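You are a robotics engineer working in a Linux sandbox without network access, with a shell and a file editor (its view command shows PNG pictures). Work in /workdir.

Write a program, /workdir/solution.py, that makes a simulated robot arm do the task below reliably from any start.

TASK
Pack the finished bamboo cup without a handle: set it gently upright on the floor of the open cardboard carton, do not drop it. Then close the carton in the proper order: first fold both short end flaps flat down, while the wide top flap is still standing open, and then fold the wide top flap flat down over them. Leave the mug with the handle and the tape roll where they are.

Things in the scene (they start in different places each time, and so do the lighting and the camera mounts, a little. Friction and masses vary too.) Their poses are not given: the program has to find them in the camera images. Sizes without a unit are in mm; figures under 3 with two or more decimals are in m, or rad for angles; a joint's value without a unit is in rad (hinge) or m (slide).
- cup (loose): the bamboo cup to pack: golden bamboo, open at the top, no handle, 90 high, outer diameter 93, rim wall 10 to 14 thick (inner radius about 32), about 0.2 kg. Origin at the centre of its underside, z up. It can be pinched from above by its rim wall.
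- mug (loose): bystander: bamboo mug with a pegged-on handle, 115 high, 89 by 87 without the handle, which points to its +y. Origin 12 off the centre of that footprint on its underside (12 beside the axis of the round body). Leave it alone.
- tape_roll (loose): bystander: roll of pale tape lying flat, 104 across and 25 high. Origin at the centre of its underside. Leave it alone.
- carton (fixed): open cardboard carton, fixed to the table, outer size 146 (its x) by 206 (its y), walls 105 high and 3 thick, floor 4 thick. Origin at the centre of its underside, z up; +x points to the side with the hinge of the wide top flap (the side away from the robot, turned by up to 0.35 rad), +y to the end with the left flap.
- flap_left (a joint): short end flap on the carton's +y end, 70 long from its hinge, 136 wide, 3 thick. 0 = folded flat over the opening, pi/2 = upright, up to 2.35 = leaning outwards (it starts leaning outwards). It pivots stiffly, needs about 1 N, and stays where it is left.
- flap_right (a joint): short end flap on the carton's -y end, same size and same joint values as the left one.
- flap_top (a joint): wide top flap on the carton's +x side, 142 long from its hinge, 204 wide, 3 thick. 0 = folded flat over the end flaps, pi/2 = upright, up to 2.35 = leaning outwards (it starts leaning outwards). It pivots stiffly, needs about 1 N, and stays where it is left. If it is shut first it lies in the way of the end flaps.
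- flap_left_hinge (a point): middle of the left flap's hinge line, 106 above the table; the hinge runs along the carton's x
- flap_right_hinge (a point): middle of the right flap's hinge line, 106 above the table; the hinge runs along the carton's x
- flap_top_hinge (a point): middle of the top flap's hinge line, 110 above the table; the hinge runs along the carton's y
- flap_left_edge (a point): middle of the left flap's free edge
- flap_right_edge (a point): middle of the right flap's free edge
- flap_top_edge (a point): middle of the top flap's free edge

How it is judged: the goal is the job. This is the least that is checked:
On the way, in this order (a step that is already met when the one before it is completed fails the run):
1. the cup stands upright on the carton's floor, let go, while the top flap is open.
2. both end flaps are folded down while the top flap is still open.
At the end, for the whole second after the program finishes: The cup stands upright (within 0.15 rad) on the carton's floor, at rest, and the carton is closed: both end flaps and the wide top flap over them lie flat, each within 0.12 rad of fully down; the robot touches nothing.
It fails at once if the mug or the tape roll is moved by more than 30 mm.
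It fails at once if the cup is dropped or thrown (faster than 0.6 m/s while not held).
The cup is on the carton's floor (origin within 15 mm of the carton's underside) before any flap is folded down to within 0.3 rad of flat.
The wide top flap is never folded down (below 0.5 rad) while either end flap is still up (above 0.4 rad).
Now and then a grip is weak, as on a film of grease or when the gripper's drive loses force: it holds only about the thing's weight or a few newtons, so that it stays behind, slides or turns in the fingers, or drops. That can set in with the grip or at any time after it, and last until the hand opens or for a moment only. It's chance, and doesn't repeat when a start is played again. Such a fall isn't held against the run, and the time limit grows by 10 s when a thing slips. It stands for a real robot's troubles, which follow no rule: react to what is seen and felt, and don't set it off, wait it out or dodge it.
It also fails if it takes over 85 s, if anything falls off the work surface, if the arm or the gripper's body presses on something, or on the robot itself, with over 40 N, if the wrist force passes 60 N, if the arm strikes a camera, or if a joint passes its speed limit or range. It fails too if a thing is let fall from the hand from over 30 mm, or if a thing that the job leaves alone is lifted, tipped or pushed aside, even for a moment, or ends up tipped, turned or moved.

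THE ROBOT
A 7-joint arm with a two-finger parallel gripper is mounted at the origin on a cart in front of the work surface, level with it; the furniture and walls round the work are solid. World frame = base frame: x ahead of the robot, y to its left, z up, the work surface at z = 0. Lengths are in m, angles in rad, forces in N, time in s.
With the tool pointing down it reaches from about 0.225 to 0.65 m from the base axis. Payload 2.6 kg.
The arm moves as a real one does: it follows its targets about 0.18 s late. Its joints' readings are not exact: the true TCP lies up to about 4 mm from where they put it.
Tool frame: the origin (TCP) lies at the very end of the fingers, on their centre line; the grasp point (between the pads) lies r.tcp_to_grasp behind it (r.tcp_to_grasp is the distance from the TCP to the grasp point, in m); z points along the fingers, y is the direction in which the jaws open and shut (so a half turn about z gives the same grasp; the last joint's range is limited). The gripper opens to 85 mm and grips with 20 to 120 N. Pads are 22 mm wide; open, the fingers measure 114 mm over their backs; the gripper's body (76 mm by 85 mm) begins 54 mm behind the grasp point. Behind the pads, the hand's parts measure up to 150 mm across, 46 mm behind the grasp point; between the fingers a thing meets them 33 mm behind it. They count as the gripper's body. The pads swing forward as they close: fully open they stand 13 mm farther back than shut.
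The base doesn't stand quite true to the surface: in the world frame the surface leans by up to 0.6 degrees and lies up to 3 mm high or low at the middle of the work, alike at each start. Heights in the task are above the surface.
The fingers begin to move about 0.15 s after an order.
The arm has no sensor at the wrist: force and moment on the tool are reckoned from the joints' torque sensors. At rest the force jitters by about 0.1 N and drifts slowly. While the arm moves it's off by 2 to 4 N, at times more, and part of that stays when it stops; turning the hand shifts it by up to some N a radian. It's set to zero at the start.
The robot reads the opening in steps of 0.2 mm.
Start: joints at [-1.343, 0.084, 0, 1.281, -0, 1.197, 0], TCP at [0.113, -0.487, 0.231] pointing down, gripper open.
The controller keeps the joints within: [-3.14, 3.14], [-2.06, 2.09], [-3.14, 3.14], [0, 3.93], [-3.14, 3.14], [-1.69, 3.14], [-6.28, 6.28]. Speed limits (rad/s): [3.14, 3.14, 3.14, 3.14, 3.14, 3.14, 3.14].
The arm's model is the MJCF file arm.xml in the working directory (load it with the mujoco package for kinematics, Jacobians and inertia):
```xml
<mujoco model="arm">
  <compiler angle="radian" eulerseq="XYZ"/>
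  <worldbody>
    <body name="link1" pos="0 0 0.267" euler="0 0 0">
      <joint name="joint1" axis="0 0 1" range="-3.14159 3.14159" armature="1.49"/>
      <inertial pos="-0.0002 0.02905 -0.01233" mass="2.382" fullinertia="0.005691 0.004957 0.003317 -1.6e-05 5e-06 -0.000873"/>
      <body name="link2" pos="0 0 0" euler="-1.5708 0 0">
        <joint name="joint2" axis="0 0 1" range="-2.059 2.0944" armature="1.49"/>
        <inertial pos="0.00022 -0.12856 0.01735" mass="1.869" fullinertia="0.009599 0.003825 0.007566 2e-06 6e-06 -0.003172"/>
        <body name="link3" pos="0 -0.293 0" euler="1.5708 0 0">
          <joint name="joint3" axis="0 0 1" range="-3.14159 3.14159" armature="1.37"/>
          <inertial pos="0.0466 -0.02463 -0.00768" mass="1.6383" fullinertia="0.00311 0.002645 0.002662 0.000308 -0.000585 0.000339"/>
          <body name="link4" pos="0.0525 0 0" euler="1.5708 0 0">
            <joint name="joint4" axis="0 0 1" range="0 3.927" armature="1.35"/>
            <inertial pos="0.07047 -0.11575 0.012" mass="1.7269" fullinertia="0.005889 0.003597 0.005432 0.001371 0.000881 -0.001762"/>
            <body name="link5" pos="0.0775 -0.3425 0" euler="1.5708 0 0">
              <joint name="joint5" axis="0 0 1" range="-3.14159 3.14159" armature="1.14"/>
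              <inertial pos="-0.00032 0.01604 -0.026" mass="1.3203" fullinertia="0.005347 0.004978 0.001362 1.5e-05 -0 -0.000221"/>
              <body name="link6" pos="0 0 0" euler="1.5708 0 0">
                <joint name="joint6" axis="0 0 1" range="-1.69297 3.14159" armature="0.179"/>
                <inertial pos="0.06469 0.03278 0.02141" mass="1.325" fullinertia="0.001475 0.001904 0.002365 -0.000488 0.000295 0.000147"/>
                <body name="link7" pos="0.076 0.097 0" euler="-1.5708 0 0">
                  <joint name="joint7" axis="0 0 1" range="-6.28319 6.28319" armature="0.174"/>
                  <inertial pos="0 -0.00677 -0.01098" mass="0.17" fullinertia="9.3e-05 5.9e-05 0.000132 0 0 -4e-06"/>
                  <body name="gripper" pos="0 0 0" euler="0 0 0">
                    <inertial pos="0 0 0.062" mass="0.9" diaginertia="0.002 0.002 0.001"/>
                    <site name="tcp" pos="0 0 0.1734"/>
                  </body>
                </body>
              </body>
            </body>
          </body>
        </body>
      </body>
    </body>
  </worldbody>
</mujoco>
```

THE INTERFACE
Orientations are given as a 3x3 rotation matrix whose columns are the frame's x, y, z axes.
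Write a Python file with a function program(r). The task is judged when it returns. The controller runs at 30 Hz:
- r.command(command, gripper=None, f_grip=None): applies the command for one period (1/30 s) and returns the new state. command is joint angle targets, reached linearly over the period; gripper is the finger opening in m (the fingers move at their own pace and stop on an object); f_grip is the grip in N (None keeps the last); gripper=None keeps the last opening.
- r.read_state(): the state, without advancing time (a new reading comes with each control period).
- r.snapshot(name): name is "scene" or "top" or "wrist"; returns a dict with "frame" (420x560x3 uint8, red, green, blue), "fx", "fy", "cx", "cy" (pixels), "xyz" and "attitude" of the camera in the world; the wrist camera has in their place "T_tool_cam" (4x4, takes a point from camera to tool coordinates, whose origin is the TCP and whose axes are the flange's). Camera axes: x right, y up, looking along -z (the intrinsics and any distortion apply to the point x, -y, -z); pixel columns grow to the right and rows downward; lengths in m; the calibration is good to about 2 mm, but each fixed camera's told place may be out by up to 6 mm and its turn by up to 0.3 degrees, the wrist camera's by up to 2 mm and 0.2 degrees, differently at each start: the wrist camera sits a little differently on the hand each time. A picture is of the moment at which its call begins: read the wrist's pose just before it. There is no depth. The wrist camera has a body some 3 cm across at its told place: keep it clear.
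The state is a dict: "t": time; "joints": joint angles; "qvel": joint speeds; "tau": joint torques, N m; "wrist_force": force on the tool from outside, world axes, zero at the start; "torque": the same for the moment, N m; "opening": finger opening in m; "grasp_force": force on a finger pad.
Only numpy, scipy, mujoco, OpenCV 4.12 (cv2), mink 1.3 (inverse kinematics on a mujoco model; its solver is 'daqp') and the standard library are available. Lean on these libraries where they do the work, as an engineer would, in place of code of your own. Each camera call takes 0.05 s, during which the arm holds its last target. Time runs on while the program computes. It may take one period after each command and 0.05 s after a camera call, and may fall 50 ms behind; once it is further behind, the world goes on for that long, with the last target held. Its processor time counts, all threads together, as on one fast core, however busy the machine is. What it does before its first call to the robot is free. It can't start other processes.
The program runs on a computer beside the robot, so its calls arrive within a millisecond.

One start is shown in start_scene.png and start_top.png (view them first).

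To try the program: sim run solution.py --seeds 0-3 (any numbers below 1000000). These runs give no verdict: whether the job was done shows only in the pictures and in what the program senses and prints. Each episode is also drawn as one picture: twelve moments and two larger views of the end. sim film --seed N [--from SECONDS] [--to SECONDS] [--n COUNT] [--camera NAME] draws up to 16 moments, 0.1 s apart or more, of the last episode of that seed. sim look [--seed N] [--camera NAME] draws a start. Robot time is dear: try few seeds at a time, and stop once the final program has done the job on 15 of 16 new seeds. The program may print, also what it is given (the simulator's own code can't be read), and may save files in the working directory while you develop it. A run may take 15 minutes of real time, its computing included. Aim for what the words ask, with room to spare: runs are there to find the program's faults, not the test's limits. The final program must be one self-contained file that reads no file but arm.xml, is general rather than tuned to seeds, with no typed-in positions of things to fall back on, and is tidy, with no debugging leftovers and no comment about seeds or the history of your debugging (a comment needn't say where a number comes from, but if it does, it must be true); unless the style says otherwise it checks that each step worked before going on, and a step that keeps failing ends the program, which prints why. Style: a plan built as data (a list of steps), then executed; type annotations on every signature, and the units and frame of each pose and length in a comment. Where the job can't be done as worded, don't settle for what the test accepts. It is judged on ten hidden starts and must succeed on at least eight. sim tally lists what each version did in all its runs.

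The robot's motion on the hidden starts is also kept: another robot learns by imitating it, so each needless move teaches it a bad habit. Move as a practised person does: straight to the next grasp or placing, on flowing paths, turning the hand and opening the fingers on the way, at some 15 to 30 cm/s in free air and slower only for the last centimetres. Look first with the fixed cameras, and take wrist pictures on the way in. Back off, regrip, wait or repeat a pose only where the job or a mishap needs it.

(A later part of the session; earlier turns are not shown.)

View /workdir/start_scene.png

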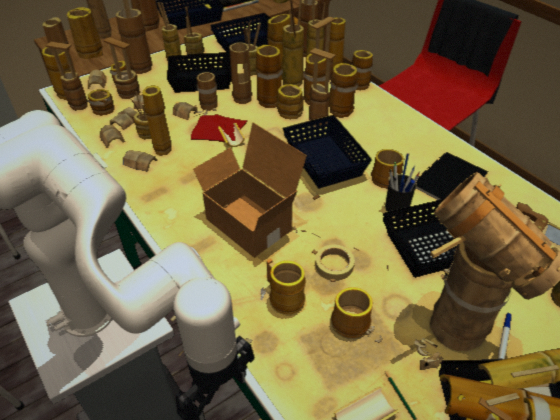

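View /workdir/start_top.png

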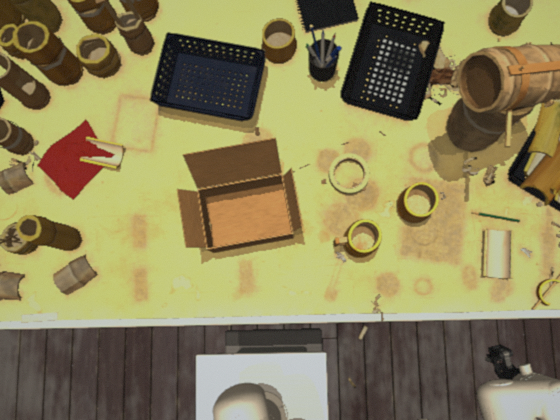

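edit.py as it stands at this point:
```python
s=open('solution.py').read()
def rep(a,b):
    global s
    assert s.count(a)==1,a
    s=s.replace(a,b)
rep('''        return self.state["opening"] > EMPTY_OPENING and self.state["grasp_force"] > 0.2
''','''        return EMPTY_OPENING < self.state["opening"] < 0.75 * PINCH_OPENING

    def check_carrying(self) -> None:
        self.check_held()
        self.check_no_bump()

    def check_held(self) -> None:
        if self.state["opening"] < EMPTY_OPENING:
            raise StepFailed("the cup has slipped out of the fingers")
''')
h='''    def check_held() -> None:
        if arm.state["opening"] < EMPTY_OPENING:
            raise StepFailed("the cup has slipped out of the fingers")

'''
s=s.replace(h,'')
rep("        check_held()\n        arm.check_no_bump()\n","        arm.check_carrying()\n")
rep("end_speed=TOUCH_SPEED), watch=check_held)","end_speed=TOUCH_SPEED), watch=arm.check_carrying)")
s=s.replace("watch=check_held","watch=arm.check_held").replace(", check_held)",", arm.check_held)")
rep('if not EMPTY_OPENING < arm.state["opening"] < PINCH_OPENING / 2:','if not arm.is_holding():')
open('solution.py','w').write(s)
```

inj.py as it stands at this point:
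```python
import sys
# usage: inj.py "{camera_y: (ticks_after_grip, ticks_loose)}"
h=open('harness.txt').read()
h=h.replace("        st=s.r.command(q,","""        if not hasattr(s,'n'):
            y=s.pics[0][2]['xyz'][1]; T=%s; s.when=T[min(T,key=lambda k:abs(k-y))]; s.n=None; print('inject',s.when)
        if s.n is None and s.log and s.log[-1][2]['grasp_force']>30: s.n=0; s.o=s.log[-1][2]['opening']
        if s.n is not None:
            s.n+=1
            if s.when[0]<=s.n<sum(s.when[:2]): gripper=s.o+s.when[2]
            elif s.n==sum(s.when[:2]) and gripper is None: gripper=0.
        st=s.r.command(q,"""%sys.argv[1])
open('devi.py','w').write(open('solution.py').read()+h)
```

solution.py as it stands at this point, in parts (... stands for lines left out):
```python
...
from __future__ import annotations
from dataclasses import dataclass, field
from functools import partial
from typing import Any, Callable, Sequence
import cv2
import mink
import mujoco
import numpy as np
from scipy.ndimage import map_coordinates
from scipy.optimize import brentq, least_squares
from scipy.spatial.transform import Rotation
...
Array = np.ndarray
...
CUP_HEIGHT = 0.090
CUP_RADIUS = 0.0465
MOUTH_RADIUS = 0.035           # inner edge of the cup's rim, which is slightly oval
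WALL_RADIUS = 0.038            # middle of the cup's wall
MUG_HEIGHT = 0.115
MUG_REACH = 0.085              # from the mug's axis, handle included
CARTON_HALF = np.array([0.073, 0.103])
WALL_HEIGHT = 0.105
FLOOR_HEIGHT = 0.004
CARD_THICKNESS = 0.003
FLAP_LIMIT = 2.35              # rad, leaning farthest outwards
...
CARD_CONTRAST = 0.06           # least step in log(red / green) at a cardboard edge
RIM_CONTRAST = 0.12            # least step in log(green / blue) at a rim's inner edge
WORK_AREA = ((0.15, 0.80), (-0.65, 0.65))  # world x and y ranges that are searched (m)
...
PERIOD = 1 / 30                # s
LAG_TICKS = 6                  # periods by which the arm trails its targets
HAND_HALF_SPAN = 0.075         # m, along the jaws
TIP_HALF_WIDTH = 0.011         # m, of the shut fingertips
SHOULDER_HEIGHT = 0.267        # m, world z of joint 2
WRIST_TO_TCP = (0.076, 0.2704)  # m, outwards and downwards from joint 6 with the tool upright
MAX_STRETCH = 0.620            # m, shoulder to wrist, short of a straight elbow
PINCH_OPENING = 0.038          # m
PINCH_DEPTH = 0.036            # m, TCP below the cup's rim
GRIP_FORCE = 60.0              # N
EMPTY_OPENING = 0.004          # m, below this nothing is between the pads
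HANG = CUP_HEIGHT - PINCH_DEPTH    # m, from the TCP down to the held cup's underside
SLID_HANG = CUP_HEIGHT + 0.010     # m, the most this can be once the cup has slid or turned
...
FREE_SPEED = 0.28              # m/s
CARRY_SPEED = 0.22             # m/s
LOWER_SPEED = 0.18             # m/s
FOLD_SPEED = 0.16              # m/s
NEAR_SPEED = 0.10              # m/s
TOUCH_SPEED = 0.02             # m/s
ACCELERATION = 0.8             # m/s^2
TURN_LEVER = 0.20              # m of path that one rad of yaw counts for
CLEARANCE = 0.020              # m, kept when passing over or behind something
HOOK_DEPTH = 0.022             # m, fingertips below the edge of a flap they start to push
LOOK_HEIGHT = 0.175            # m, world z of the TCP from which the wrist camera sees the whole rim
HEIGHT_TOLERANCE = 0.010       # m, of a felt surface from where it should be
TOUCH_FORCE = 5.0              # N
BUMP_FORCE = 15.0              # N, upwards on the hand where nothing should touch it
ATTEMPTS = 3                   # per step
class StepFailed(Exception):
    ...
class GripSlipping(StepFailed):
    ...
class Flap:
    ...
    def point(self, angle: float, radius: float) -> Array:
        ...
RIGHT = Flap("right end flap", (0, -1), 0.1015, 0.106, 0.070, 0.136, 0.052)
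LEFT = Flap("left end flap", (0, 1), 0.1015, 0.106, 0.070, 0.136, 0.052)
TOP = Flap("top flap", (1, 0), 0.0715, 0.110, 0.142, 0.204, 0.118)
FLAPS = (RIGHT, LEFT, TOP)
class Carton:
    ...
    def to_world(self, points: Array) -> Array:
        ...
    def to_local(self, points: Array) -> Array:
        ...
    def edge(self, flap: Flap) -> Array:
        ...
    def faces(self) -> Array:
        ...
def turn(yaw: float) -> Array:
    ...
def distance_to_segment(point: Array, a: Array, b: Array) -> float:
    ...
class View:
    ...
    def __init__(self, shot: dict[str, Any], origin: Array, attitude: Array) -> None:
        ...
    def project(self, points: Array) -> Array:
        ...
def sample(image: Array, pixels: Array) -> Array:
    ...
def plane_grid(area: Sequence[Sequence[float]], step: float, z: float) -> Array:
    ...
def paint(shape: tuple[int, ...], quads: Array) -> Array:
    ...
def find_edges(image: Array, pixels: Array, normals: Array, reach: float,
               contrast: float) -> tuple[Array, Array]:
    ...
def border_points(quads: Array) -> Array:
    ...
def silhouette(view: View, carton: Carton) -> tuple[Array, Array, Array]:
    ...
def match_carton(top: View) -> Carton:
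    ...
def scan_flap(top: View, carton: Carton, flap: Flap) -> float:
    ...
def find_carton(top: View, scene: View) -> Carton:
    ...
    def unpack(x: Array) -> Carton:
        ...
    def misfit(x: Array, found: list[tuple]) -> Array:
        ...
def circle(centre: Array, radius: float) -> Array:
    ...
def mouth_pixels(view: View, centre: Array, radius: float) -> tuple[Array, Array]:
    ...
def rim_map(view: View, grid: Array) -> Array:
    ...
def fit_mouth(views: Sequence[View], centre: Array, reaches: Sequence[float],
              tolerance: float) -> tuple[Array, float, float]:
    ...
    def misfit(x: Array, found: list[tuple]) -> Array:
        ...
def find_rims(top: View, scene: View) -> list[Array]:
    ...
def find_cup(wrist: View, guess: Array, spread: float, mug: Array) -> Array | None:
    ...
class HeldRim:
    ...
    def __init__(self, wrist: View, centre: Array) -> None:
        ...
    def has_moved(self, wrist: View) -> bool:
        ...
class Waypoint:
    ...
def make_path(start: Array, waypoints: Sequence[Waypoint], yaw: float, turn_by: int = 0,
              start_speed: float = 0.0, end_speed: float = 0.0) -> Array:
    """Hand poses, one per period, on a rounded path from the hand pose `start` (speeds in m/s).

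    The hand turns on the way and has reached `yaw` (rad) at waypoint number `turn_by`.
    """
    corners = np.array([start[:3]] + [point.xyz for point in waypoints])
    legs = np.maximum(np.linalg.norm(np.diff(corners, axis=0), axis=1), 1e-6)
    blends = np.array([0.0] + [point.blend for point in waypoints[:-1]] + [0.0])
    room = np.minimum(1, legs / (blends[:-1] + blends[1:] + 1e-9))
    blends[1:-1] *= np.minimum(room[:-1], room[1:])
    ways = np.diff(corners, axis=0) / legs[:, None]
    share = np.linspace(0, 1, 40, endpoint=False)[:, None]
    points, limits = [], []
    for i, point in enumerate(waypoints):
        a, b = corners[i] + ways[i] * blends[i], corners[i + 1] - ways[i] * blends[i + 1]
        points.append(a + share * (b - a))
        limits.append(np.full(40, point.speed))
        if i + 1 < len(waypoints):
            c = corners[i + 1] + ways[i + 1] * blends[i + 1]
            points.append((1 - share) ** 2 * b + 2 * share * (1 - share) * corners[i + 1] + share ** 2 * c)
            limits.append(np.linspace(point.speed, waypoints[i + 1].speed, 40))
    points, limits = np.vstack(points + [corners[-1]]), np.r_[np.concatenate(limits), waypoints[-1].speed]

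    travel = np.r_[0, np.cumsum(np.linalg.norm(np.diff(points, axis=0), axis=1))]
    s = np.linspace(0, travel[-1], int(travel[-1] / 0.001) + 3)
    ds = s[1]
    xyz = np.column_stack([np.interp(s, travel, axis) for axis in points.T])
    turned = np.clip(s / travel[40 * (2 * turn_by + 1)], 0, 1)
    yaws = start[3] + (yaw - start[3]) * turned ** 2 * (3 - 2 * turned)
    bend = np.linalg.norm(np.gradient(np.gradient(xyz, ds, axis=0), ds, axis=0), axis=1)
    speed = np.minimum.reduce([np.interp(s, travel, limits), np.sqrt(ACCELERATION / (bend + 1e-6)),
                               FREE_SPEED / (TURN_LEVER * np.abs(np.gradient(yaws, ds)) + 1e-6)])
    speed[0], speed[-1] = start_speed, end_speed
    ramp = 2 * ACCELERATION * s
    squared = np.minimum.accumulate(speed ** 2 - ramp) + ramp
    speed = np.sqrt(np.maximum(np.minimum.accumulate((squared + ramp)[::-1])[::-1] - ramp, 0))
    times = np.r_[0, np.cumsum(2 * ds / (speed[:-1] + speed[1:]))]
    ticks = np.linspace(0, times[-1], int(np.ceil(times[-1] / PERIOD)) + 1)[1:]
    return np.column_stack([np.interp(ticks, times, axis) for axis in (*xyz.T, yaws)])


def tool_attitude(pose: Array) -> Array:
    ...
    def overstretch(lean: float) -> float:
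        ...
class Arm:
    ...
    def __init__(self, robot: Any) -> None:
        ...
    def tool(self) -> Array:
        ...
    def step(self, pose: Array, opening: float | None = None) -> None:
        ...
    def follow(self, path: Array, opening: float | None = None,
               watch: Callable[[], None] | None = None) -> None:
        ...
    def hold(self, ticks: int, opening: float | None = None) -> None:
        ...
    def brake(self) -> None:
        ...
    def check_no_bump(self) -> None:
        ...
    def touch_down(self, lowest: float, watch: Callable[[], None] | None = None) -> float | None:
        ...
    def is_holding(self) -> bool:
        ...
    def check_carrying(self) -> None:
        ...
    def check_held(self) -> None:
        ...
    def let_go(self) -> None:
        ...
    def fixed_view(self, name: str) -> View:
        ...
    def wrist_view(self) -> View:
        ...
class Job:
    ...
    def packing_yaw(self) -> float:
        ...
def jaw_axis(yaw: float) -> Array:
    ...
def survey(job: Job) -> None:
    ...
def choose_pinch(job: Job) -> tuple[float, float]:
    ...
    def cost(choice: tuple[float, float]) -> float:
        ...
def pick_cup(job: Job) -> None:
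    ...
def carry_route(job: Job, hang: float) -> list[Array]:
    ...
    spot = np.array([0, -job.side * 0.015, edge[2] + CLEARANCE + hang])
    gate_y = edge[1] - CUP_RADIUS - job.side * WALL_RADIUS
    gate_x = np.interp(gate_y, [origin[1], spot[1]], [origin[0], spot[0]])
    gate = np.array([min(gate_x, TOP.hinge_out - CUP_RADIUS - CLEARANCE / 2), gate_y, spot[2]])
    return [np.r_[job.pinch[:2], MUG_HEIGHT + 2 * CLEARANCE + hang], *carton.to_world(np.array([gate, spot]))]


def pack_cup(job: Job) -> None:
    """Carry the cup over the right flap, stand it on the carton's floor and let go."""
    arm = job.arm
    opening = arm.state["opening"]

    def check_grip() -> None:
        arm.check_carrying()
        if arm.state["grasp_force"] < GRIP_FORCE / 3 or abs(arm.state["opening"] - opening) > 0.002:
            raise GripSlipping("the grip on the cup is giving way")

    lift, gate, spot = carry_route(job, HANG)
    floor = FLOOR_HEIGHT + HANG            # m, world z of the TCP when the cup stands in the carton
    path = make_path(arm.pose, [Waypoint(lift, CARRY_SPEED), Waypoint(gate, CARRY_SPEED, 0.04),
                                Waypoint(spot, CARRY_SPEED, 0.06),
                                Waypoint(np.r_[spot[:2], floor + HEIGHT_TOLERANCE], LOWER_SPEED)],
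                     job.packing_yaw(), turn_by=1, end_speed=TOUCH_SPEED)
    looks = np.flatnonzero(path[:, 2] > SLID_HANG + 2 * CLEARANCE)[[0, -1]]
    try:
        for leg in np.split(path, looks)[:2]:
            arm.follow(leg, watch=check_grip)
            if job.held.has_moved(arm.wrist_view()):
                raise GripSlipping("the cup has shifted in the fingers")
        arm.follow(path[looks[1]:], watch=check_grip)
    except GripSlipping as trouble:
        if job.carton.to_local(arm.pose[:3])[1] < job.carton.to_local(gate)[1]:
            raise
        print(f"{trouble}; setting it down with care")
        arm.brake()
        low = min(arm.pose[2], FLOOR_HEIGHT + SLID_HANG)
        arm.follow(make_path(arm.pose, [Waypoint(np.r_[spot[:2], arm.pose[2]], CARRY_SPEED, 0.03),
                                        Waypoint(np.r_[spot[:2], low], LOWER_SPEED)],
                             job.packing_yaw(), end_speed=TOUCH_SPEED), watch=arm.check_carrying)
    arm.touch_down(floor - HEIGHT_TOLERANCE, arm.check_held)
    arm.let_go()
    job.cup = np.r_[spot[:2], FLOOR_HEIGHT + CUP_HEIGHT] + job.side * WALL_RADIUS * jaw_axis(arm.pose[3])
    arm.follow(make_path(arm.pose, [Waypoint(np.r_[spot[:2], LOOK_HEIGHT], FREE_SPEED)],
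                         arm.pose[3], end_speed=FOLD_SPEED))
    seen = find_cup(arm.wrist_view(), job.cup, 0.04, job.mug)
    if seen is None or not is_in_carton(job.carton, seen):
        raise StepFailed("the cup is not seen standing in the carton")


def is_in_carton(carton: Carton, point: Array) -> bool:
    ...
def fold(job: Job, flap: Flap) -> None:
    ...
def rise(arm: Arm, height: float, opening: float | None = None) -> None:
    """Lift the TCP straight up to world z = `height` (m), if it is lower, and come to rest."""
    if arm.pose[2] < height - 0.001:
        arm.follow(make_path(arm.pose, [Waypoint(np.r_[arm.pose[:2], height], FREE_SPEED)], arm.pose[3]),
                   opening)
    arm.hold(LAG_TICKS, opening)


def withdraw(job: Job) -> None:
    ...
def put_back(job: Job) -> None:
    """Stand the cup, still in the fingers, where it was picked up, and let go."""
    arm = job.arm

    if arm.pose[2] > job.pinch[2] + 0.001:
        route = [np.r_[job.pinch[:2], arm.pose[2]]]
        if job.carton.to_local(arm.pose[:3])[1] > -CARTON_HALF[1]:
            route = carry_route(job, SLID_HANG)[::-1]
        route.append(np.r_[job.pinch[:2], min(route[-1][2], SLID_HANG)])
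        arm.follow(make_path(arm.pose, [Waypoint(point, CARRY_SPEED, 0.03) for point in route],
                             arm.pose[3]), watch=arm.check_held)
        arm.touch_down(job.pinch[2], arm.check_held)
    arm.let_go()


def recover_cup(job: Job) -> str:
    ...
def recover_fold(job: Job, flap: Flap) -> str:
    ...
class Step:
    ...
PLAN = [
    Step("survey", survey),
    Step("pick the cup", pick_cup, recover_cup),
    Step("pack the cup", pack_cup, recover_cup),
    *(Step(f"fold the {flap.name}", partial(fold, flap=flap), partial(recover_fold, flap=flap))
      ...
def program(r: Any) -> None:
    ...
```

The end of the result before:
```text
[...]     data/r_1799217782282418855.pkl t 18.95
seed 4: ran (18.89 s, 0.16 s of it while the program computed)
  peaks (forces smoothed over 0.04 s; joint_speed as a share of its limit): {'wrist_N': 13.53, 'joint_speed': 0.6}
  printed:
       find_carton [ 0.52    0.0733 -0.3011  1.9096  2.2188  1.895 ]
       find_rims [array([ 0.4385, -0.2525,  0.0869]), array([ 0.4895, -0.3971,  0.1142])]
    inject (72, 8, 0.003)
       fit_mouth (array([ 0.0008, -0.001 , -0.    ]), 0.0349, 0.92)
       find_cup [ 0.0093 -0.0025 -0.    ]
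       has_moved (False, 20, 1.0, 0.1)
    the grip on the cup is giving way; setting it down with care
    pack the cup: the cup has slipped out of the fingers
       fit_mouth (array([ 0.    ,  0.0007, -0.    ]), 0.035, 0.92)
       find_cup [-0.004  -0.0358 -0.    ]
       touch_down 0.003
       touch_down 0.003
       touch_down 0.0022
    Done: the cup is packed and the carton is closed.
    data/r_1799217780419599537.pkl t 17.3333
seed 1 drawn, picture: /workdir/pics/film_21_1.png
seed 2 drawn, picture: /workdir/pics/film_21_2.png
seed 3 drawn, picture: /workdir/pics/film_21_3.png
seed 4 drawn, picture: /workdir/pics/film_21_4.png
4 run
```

```bash
cd /workdir; python show.py data/r_1799217808074737193.pkl 5.2 6.2;  python show.py data/r_1799217780419599537.pkl 5.9 6.9; sim film --seed 4 --from 5.8 --to 8.0 --n 12; python show.py data/r_1799217808074737193.pkl; ls -t pics | head -3
```

View /workdir/pics/p.png

View /workdir/pics/film_21_2.png

```text
5.22 [ 0.5126 -0.1353  0.2288] [ 0.5405 -0.1576  0.2217] [-2.5 -2.7 -1.9] 0.0095 60.1
5.25 [ 0.5071 -0.1308  0.2301] [ 0.535  -0.1531  0.2232] [-1.5 -1.6 -3. ] 0.0095 60.1
5.28 [ 0.5015 -0.1262  0.2314] [ 0.5295 -0.1486  0.2247] [-1.9 -0.9 -2.5] 0.0095 60.1
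5.32 [ 0.4959 -0.1217  0.2328] [ 0.5239 -0.1441  0.2261] [-1.5 -1.3 -2.6] 0.0095 60.1
5.35 [ 0.4904 -0.1172  0.2341] [ 0.5184 -0.1395  0.2275] [-3.6 -1.2 -1.2] 0.0095 60.1
5.38 [ 0.4848 -0.1126  0.2354] [ 0.5128 -0.135   0.2288] [-2.6 -1.3 -3.5] 0.0095 60.1
5.42 [ 0.4794 -0.1079  0.2367] [ 0.5073 -0.1304  0.2302] [-2.2 -0.2 -1.1] 0.0095 60.1
5.45 [ 0.4744 -0.1028  0.2379] [ 0.5017 -0.1258  0.2315] [-1.9 -1.4 -3.6] 0.0095 60.1
5.48 [ 0.4699 -0.0971  0.239 ] [ 0.4962 -0.1212  0.2329] [-2.2 -1.6 -2.1] 0.0095 60.1
5.52 [ 0.4661 -0.091   0.24  ] [ 0.4908 -0.1165  0.2341] [-2.6 -1.  -1.8] 0.0108 15.9
5.55 [ 0.4631 -0.0862  0.2408] [ 0.4857 -0.1116  0.2354] [-2.1 -1.3 -2.5] 0.0122 4.6
5.58 [ 0.4609 -0.0825  0.2414] [ 0.4808 -0.1065  0.2366] [-3.1 -1.  -2.2] 0.0124 1.7
5.62 [ 0.4594 -0.0801  0.2419] [ 0.4765 -0.1015  0.2377] [-1.7 -1.8 -1.9] 0.0124 2.2
5.65 [ 0.4586 -0.0789  0.2421] [ 0.4726 -0.0968  0.2386] [-2.2 -0.6 -1.7] 0.0124 1.6
5.68 [ 0.4586 -0.0789  0.2421] [ 0.4692 -0.0925  0.2395] [-2.5 -1.5 -2. ] 0.0124 2.4
5.72 [ 0.4591 -0.0793  0.2421] [ 0.4665 -0.0889  0.2401] [-2.1 -1.9 -1.4] 0.0124 1.8
5.75 [ 0.4599 -0.0801  0.2421] [ 0.4645 -0.0861  0.2406] [-2.4 -1.7 -1.9] 0.0124 1.6
5.78 [ 0.4615 -0.0815  0.2421] [ 0.463  -0.0841  0.241 ] [-2.8  0.6 -1.7] 0.0112 12.5
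5.82 [ 0.4637 -0.0835  0.2421] [ 0.4621 -0.0828  0.2412] [-2.6 -1.2 -1. ] 0.0095 58.8
5.85 [ 0.4666 -0.0861  0.2421] [ 0.4619 -0.0823  0.2415] [-2.9 -1.4 -0.9] 0.0095 58.7
5.88 [ 0.4701 -0.0893  0.2421] [ 0.4622 -0.0824  0.2416] [-3.  -1.3 -1. ] 0.0095 58.7
5.92 [ 0.4743 -0.0931  0.2421] [ 0.4631 -0.0831  0.2416] [-4.3  0.3 -1.1] 0.0095 58.7
5.95 [ 0.4791 -0.0974  0.2421] [ 0.4648 -0.0844  0.2417] [-3.3  0.5 -1.9] 0.0095 58.7
5.98 [ 0.4844 -0.1023  0.2421] [ 0.467  -0.0863  0.2417] [-3.8 -0.2 -1.9] 0.0095 58.7
6.02 [ 0.4898 -0.1071  0.2421] [ 0.4699 -0.0888  0.2418] [-3.6  0.9 -2.8] 0.0095 58.7
6.05 [ 0.4951 -0.112   0.2421] [ 0.4734 -0.0919  0.2419] [-4.3  0.8 -2.1] 0.0095 58.7
6.08 [ 0.5005 -0.1168  0.2421] [ 0.4773 -0.0954  0.242 ] [-2.9  1.9 -2.6] 0.0095 58.7
6.12 [ 0.5058 -0.1217  0.2421] [ 0.4817 -0.0992  0.2421] [-3.4  0.1 -1.6] 0.0095 58.7
6.15 [ 0.5112 -0.1265  0.2421] [ 0.4863 -0.1034  0.2421] [-2.1  0.3 -2.2] 0.0095 58.7
6.18 [ 0.5165 -0.1314  0.2421] [ 0.4912 -0.1077  0.2422] [-3.   0.7 -2.9] 0.0095 58.7
5.92 [0.5311 0.076  0.2242] [0.5243 0.0502 0.2396] [ 2.8  5.2 -1.3] 0.009 58.3
5.95 [0.532  0.079  0.2187] [0.5259 0.0559 0.237 ] [ 2.6  3.8 -1.8] 0.009 58.3
5.98 [0.5326 0.0813 0.2128] [0.5273 0.0611 0.2338] [ 4.4  5.1 -1.8] 0.009 58.3
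6.02 [0.5331 0.083  0.2069] [0.5286 0.0657 0.2301] [ 4.8  6.6 -2. ] 0.009 58.3
6.05 [0.5334 0.0841 0.2008] [0.5297 0.0698 0.2258] [ 5.   5.9 -2.3] 0.009 58.3
6.08 [0.5336 0.0848 0.1948] [0.5306 0.0734 0.2211] [ 4.3  4.9 -2.1] 0.009 58.3
6.12 [0.5337 0.0851 0.1889] [0.5314 0.0763 0.216 ] [ 3.8  5.1 -2.5] 0.009 58.3
6.15 [0.5337 0.0851 0.1829] [0.532  0.0787 0.2107] [ 4.4  3.9 -2.1] 0.0104 13.8
6.18 [0.5337 0.0851 0.1781] [0.5325 0.0805 0.2051] [ 4.5  5.5 -3.1] 0.0119 7.0
6.22 [0.5337 0.0852 0.1746] [0.5327 0.082  0.1995] [4.4 5.  2.1] 0.0119 0.0
6.25 [0.5337 0.0852 0.1722] [0.533  0.083  0.1941] [4.2 5.7 3. ] 0.0119 0.0
6.28 [0.5337 0.0852 0.171 ] [0.5332 0.0837 0.1892] [3.  4.7 0.8] 0.0119 0.0
6.32 [0.5337 0.0852 0.171 ] [0.5332 0.0841 0.1848] [2.7 3.3 2. ] 0.0119 0.0
6.35 [0.5337 0.0851 0.1704] [0.5332 0.0845 0.1811] [3.1 2.3 1.1] 0.0119 0.0
6.38 [0.5337 0.0851 0.1694] [0.5331 0.0847 0.1782] [2.8 3.  1.5] 0.0119 0.0
6.42 [0.5337 0.0851 0.1674] [0.5332 0.0848 0.1759] [3.6 3.6 1.5] 0.0105 0.0
6.45 [0.5337 0.0851 0.1645] [0.5332 0.0849 0.1739] [3.4 5.5 0.6] 0.006 0.0
6.48 [0.5337 0.0851 0.1609] [0.5334 0.085  0.1721] [3.6 5.  0.4] 0.0014 0.0
6.52 [0.5337 0.0851 0.158 ] [0.5336 0.085  0.1702] [3.3 4.9 2. ] 0.0002 0.0
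6.55 [0.5337 0.0851 0.1558] [0.5337 0.0851 0.1681] [3.2 5.  2.1] 0.0 0.0
6.58 [0.5337 0.0851 0.1543] [0.5338 0.0851 0.1657] [2.7 5.5 1.9] 0.0 0.0
6.62 [0.5337 0.0851 0.1536] [0.5338 0.0851 0.1634] [4.1 3.8 2. ] 0.0 0.0
6.65 [0.5337 0.0851 0.1536] [0.5337 0.0851 0.1611] [4.  3.3 1. ] 0.0 0.0
6.68 [0.5337 0.0851 0.1542] [0.5336 0.0851 0.1592] [4.8 4.2 0.6] 0.0 0.0
6.72 [0.5337 0.0851 0.1553] [0.5335 0.0851 0.1576] [ 5.5  4.1 -0.1] 0.0 0.0
6.75 [0.5337 0.0851 0.1574] [0.5334 0.0851 0.1566] [5.8 4.2 0.9] 0.0 0.0
6.78 [0.5337 0.0851 0.1604] [0.5333 0.0851 0.1561] [5.5 4.5 0.9] 0.0 0.0
6.82 [0.5337 0.0851 0.1643] [0.5332 0.085  0.1562] [5.8 4.8 0.5] 0.0014 0.0
6.85 [0.5337 0.0851 0.1681] [0.5331 0.085  0.1569] [5.6 4.4 0.1] 0.0059 0.0
6.88 [0.5337 0.0851 0.1711] [0.5331 0.085  0.1584] [ 5.8  4.  -0.9] 0.0108 0.0
picture: /workdir/pics/part_1_4.png
p.png
w.png
part_1_4.png
```

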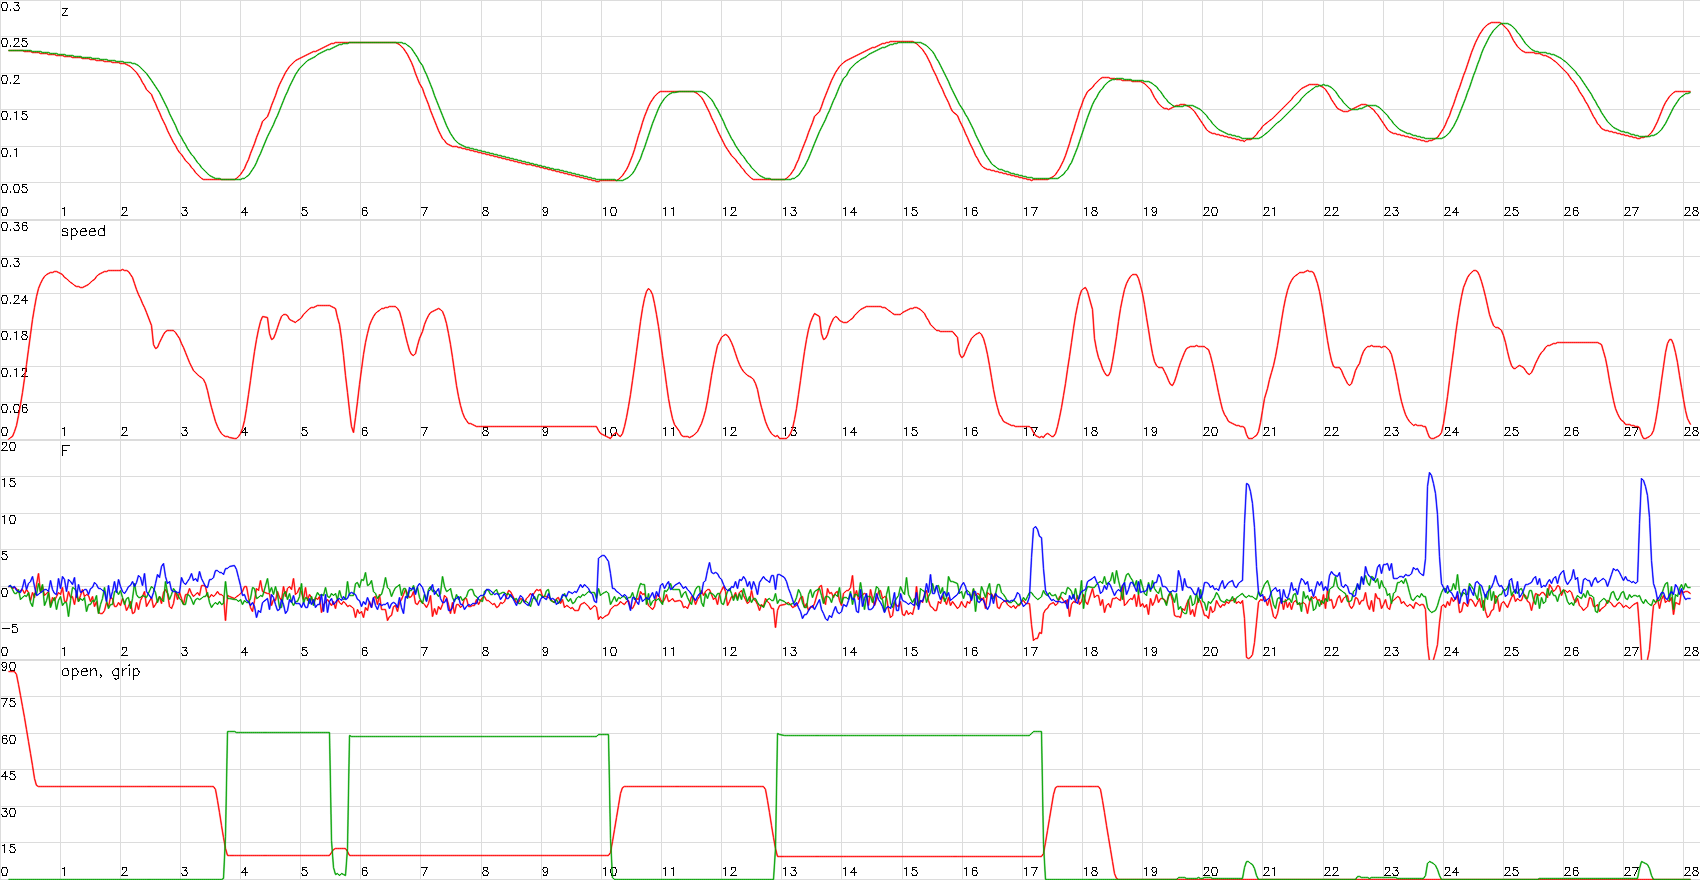

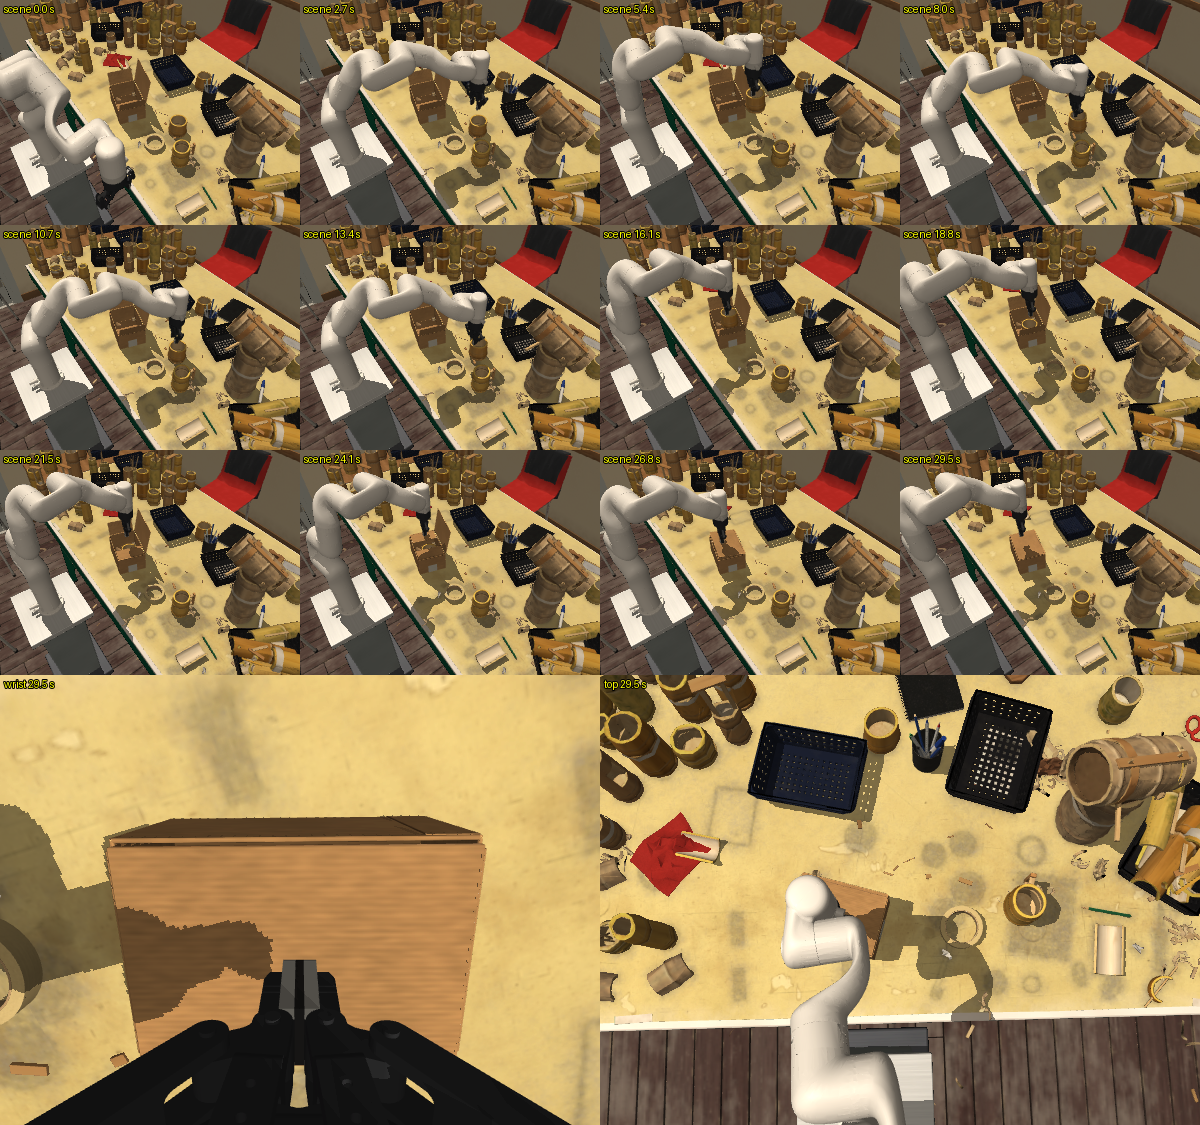

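```bash
cd /workdir; cat > edit.py <<'E'
s=open('solution.py').read()
def rep(a,b):
    global s
    assert s.count(a)==1,a
    s=s.replace(a,b)
def between(a,b,new):
    global s
    i=s.index(a); j=s.index(b,i) if b else len(s)
    s=s[:i]+new+s[j:]
rep('''    corners = np.array([start[:3]] + [point.xyz for point in waypoints])
    legs = np.maximum(np.linalg.norm(np.diff(corners, axis=0), axis=1), 1e-6)
''','''    before = [start[:3]] + [point.xyz for point in waypoints]
    waypoints = [point for point, last in zip(waypoints, before) if np.linalg.norm(point.xyz - last) > 1e-4]
    if not waypoints:
        return start[None]
    corners = np.array([start[:3]] + [point.xyz for point in waypoints])
    legs = np.linalg.norm(np.diff(corners, axis=0), axis=1)
''')
rep("travel[40 * (2 * turn_by + 1)]","travel[min(40 * (2 * turn_by + 1), len(travel) - 1)]")
between("    looks = np.flatnonzero","    arm.touch_down(floor - H",'''    # Wrist pictures of the held cup: early in the lift, before the flap, and on the way down.
    lifted, lowering = np.flatnonzero(path[:, 2] > SLID_HANG + 2 * CLEARANCE)[[0, -1]]
    crossing = np.flatnonzero(np.linalg.norm(path[:, :3] - gate, axis=1) < 0.05)[0]
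    *legs, last_leg = np.split(path, [lifted, crossing, lowering])
    try:
        for leg in legs:
            arm.follow(leg, watch=check_grip)
            if job.held.has_moved(arm.wrist_view()):
                raise GripSlipping("the cup has shifted in the fingers")
        arm.follow(last_leg, watch=check_grip)
    except GripSlipping as trouble:
        if np.linalg.norm((arm.pose - job.pinch)[:2]) < np.linalg.norm(arm.pose[:2] - spot[:2]):
            raise
        print(f"{trouble}; going on with room for a low-hanging cup")
        carry_low_hanging(job)
''')
rep("def pack_cup(",'''def carry_low_hanging(job: Job) -> None:
    """Bring a cup that may have slid down in the fingers to just above the carton's floor."""
    arm = job.arm
    arm.brake()
    _, gate, spot = carry_route(job, SLID_HANG)
    to_go = np.linalg.norm(arm.pose[:2] - spot[:2])
    if to_go < 0.03:
        route = [np.r_[spot[:2], arm.pose[2]]]
    elif to_go < np.linalg.norm(gate - spot):
        route = [np.r_[arm.pose[:2], spot[2]], spot]
    else:
        route = [np.r_[arm.pose[:2], spot[2]], gate, spot]
    route.append(np.r_[spot[:2], min(route[-1][2], FLOOR_HEIGHT + SLID_HANG)])
    arm.follow(make_path(arm.pose, [Waypoint(point, LOWER_SPEED, 0.03) for point in route],
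                         job.packing_yaw(), turn_by=1, end_speed=TOUCH_SPEED), watch=arm.check_carrying)


def pack_cup(''')
rep("arm.touch_down(job.pinch[2], arm","arm.touch_down(job.pinch[2] - HEIGHT_TOLERANCE / 2, arm")
between("    if arm.pose[2] < height - 0.001:","    arm.hold(LAG_TICKS, opening)",'''    above = np.r_[arm.pose[:2], max(height, arm.pose[2])]
    arm.follow(make_path(arm.pose, [Waypoint(above, FREE_SPEED)], arm.pose[3]), opening)
''')
open('solution.py','w').write(s)
E
python edit.py
python inj.py "{-0.0861:(2,10,.006),-0.0935:(25,10,.007),-0.094:(42,10,.007),-0.0879:(36,10,.007)}"; sim run devi.py --seeds 1-4
```

```text
seed 1: ran (23.37 s)
  peaks (forces smoothed over 0.04 s; joint_speed as a share of its limit): {'wrist_N': 14.08, 'joint_speed': 0.63}
  printed:
       find_carton [0.4874 0.1229 0.3119 1.9308 1.8928 1.9186]
       find_rims [array([ 0.4294, -0.2458,  0.0856]), array([ 0.4927, -0.3924,  0.1118])]
    inject (2, 10, 0.006)
       fit_mouth (array([ 0.0016, -0.0005,  0.    ]), 0.0353, 0.88)
       find_cup [ 0.0101 -0.007   0.    ]
    pack the cup: the grip on the cup is giving way
       touch_down 0.0116
       fit_mouth (array([-0.0001,  0.0017,  0.    ]), 0.0352, 0.96)
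       find_cup [ 0.0259 -0.0348  0.    ]
       has_moved (False, 18, 1.0, 0.0)
       has_moved (False, 18, 1.0, 0.1)
       has_moved (False, 18, 0.94, 0.1)
       touch_down -0.0008
       fit_mouth (array([-0.0008, -0.0006,  0.    ]), 0.0353, 0.9)
       find_cup [ 0.0027 -0.0046  0.    ]
       touch_down 0.003
       touch_down 0.0024
       touch_down 0.0021
    Done: the cup is packed and the carton is closed.
    data/r_1799217912416903043.pkl t 21.9667
seed 2: ran (24.22 s)
  peaks (forces smoothed over 0.04 s; joint_speed as a share of its limit): {'wrist_N': 14.76, 'joint_speed': 0.6}
  printed:
       find_carton [ 0.4771  0.052  -0.2927  2.0258  2.148   1.7603]
       find_rims [array([ 0.4912, -0.386 ,  0.1157]), array([ 0.5949, -0.2427,  0.0905])]
    inject (25, 10, 0.007)
       fit_mouth (array([ 0.0011, -0.0004, -0.    ]), 0.0347, 0.94)
       find_cup [ 0.0021  0.0006 -0.    ]
       has_moved (False, 22, 1.0, 0.1)
    pack the cup: the grip on the cup is giving way
    the cup has slipped out of the fingers
       fit_mouth (array([ 0.0001, -0.0005,  0.    ]), 0.0348, 1.0)
       find_cup [-0.0039  0.0555  0.    ]
       has_moved (False, 21, 1.0, 0.1)
       has_moved (False, 21, 1.0, 0.1)
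       has_moved (False, 21, 1.0, 0.1)
       touch_down -0.0017
       fit_mouth (array([-0.0001,  0.0016,  0.    ]), 0.0349, 0.9)
       find_cup [0.0009 0.0026 0.    ]
       touch_down 0.0028
       touch_down 0.0026
       touch_down 0.0021
    Done: the cup is packed and the carton is closed.
    data/r_1799217916001684191.pkl t 22.8167
seed 3: ran (24.92 s, 0.05 s of it while the program computed)
  peaks (forces smoothed over 0.04 s; joint_speed as a share of its limit): {'wrist_N': 17.39, 'joint_speed': 0.57}
  printed:
       find_carton [0.4581 0.0394 0.0541 2.1522 2.1352 1.7874]
       find_rims [array([ 0.4971, -0.4007,  0.0915]), array([ 0.6099, -0.2804,  0.1165])]
    inject (42, 10, 0.007)
       fit_mouth (array([ 0.0014,  0.0005, -0.    ]), 0.0349, 0.88)
       find_cup [ 0.0049  0.004  -0.    ]
    pack the cup: the grip on the cup is giving way
       touch_down None
       fit_mouth (array([ 0.0012, -0.0002, -0.    ]), 0.0351, 0.94)
       find_cup [ 0.0172 -0.0367 -0.    ]
       has_moved (False, 19, 1.0, 0.1)
       has_moved (False, 19, 1.0, 0.2)
       has_moved (False, 19, 1.0, 1.9)
       touch_down 0.0011
       fit_mouth (array([ 0.0002,  0.0013, -0.    ]), 0.0348, 0.9)
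       find_cup [ 0.0012 -0.0027 -0.    ]
       touch_down 0.0027
       touch_down 0.0024
       touch_down 0.0021
    Done: the cup is packed and the carton is closed.
    data/r_1799217921336105050.pkl t 23.5167
seed 4: ran (8.15 s)
  peaks (forces smoothed over 0.04 s; joint_speed as a share of its limit): {'wrist_N': 3.35, 'joint_speed': 0.6}
  printed:
       find_carton [ 0.52    0.0733 -0.3011  1.9096  2.2188  1.895 ]
       find_rims [array([ 0.4385, -0.2525,  0.0869]), array([ 0.4895, -0.3971,  0.1142])]
    inject (36, 10, 0.007)
       fit_mouth (array([ 0.0008, -0.001 , -0.    ]), 0.0349, 0.92)
       find_cup [ 0.0093 -0.0025 -0.    ]
       has_moved (False, 20, 1.0, 0.1)
    pack the cup: the grip on the cup is giving way
    the cup has slipped out of the fingers
       fit_mouth (array([-0.0091, -0.0518,  0.    ]), 0.083, 0.06)
       find_cup None
       fit_mouth (array([ 0.0145,  0.0309, -0.    ]), 0.0567, 0.15)
       find_cup None
    Stopped: the cup is not seen standing upright.
    data/r_1799217891573049421.pkl t 6.75
seed 1 drawn, picture: /workdir/pics/film_25_1.png
seed 2 drawn, picture: /workdir/pics/film_25_2.png
seed 3 drawn, picture: /workdir/pics/film_25_3.png
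seed 4 drawn, picture: /workdir/pics/film_25_4.png
4 run
```

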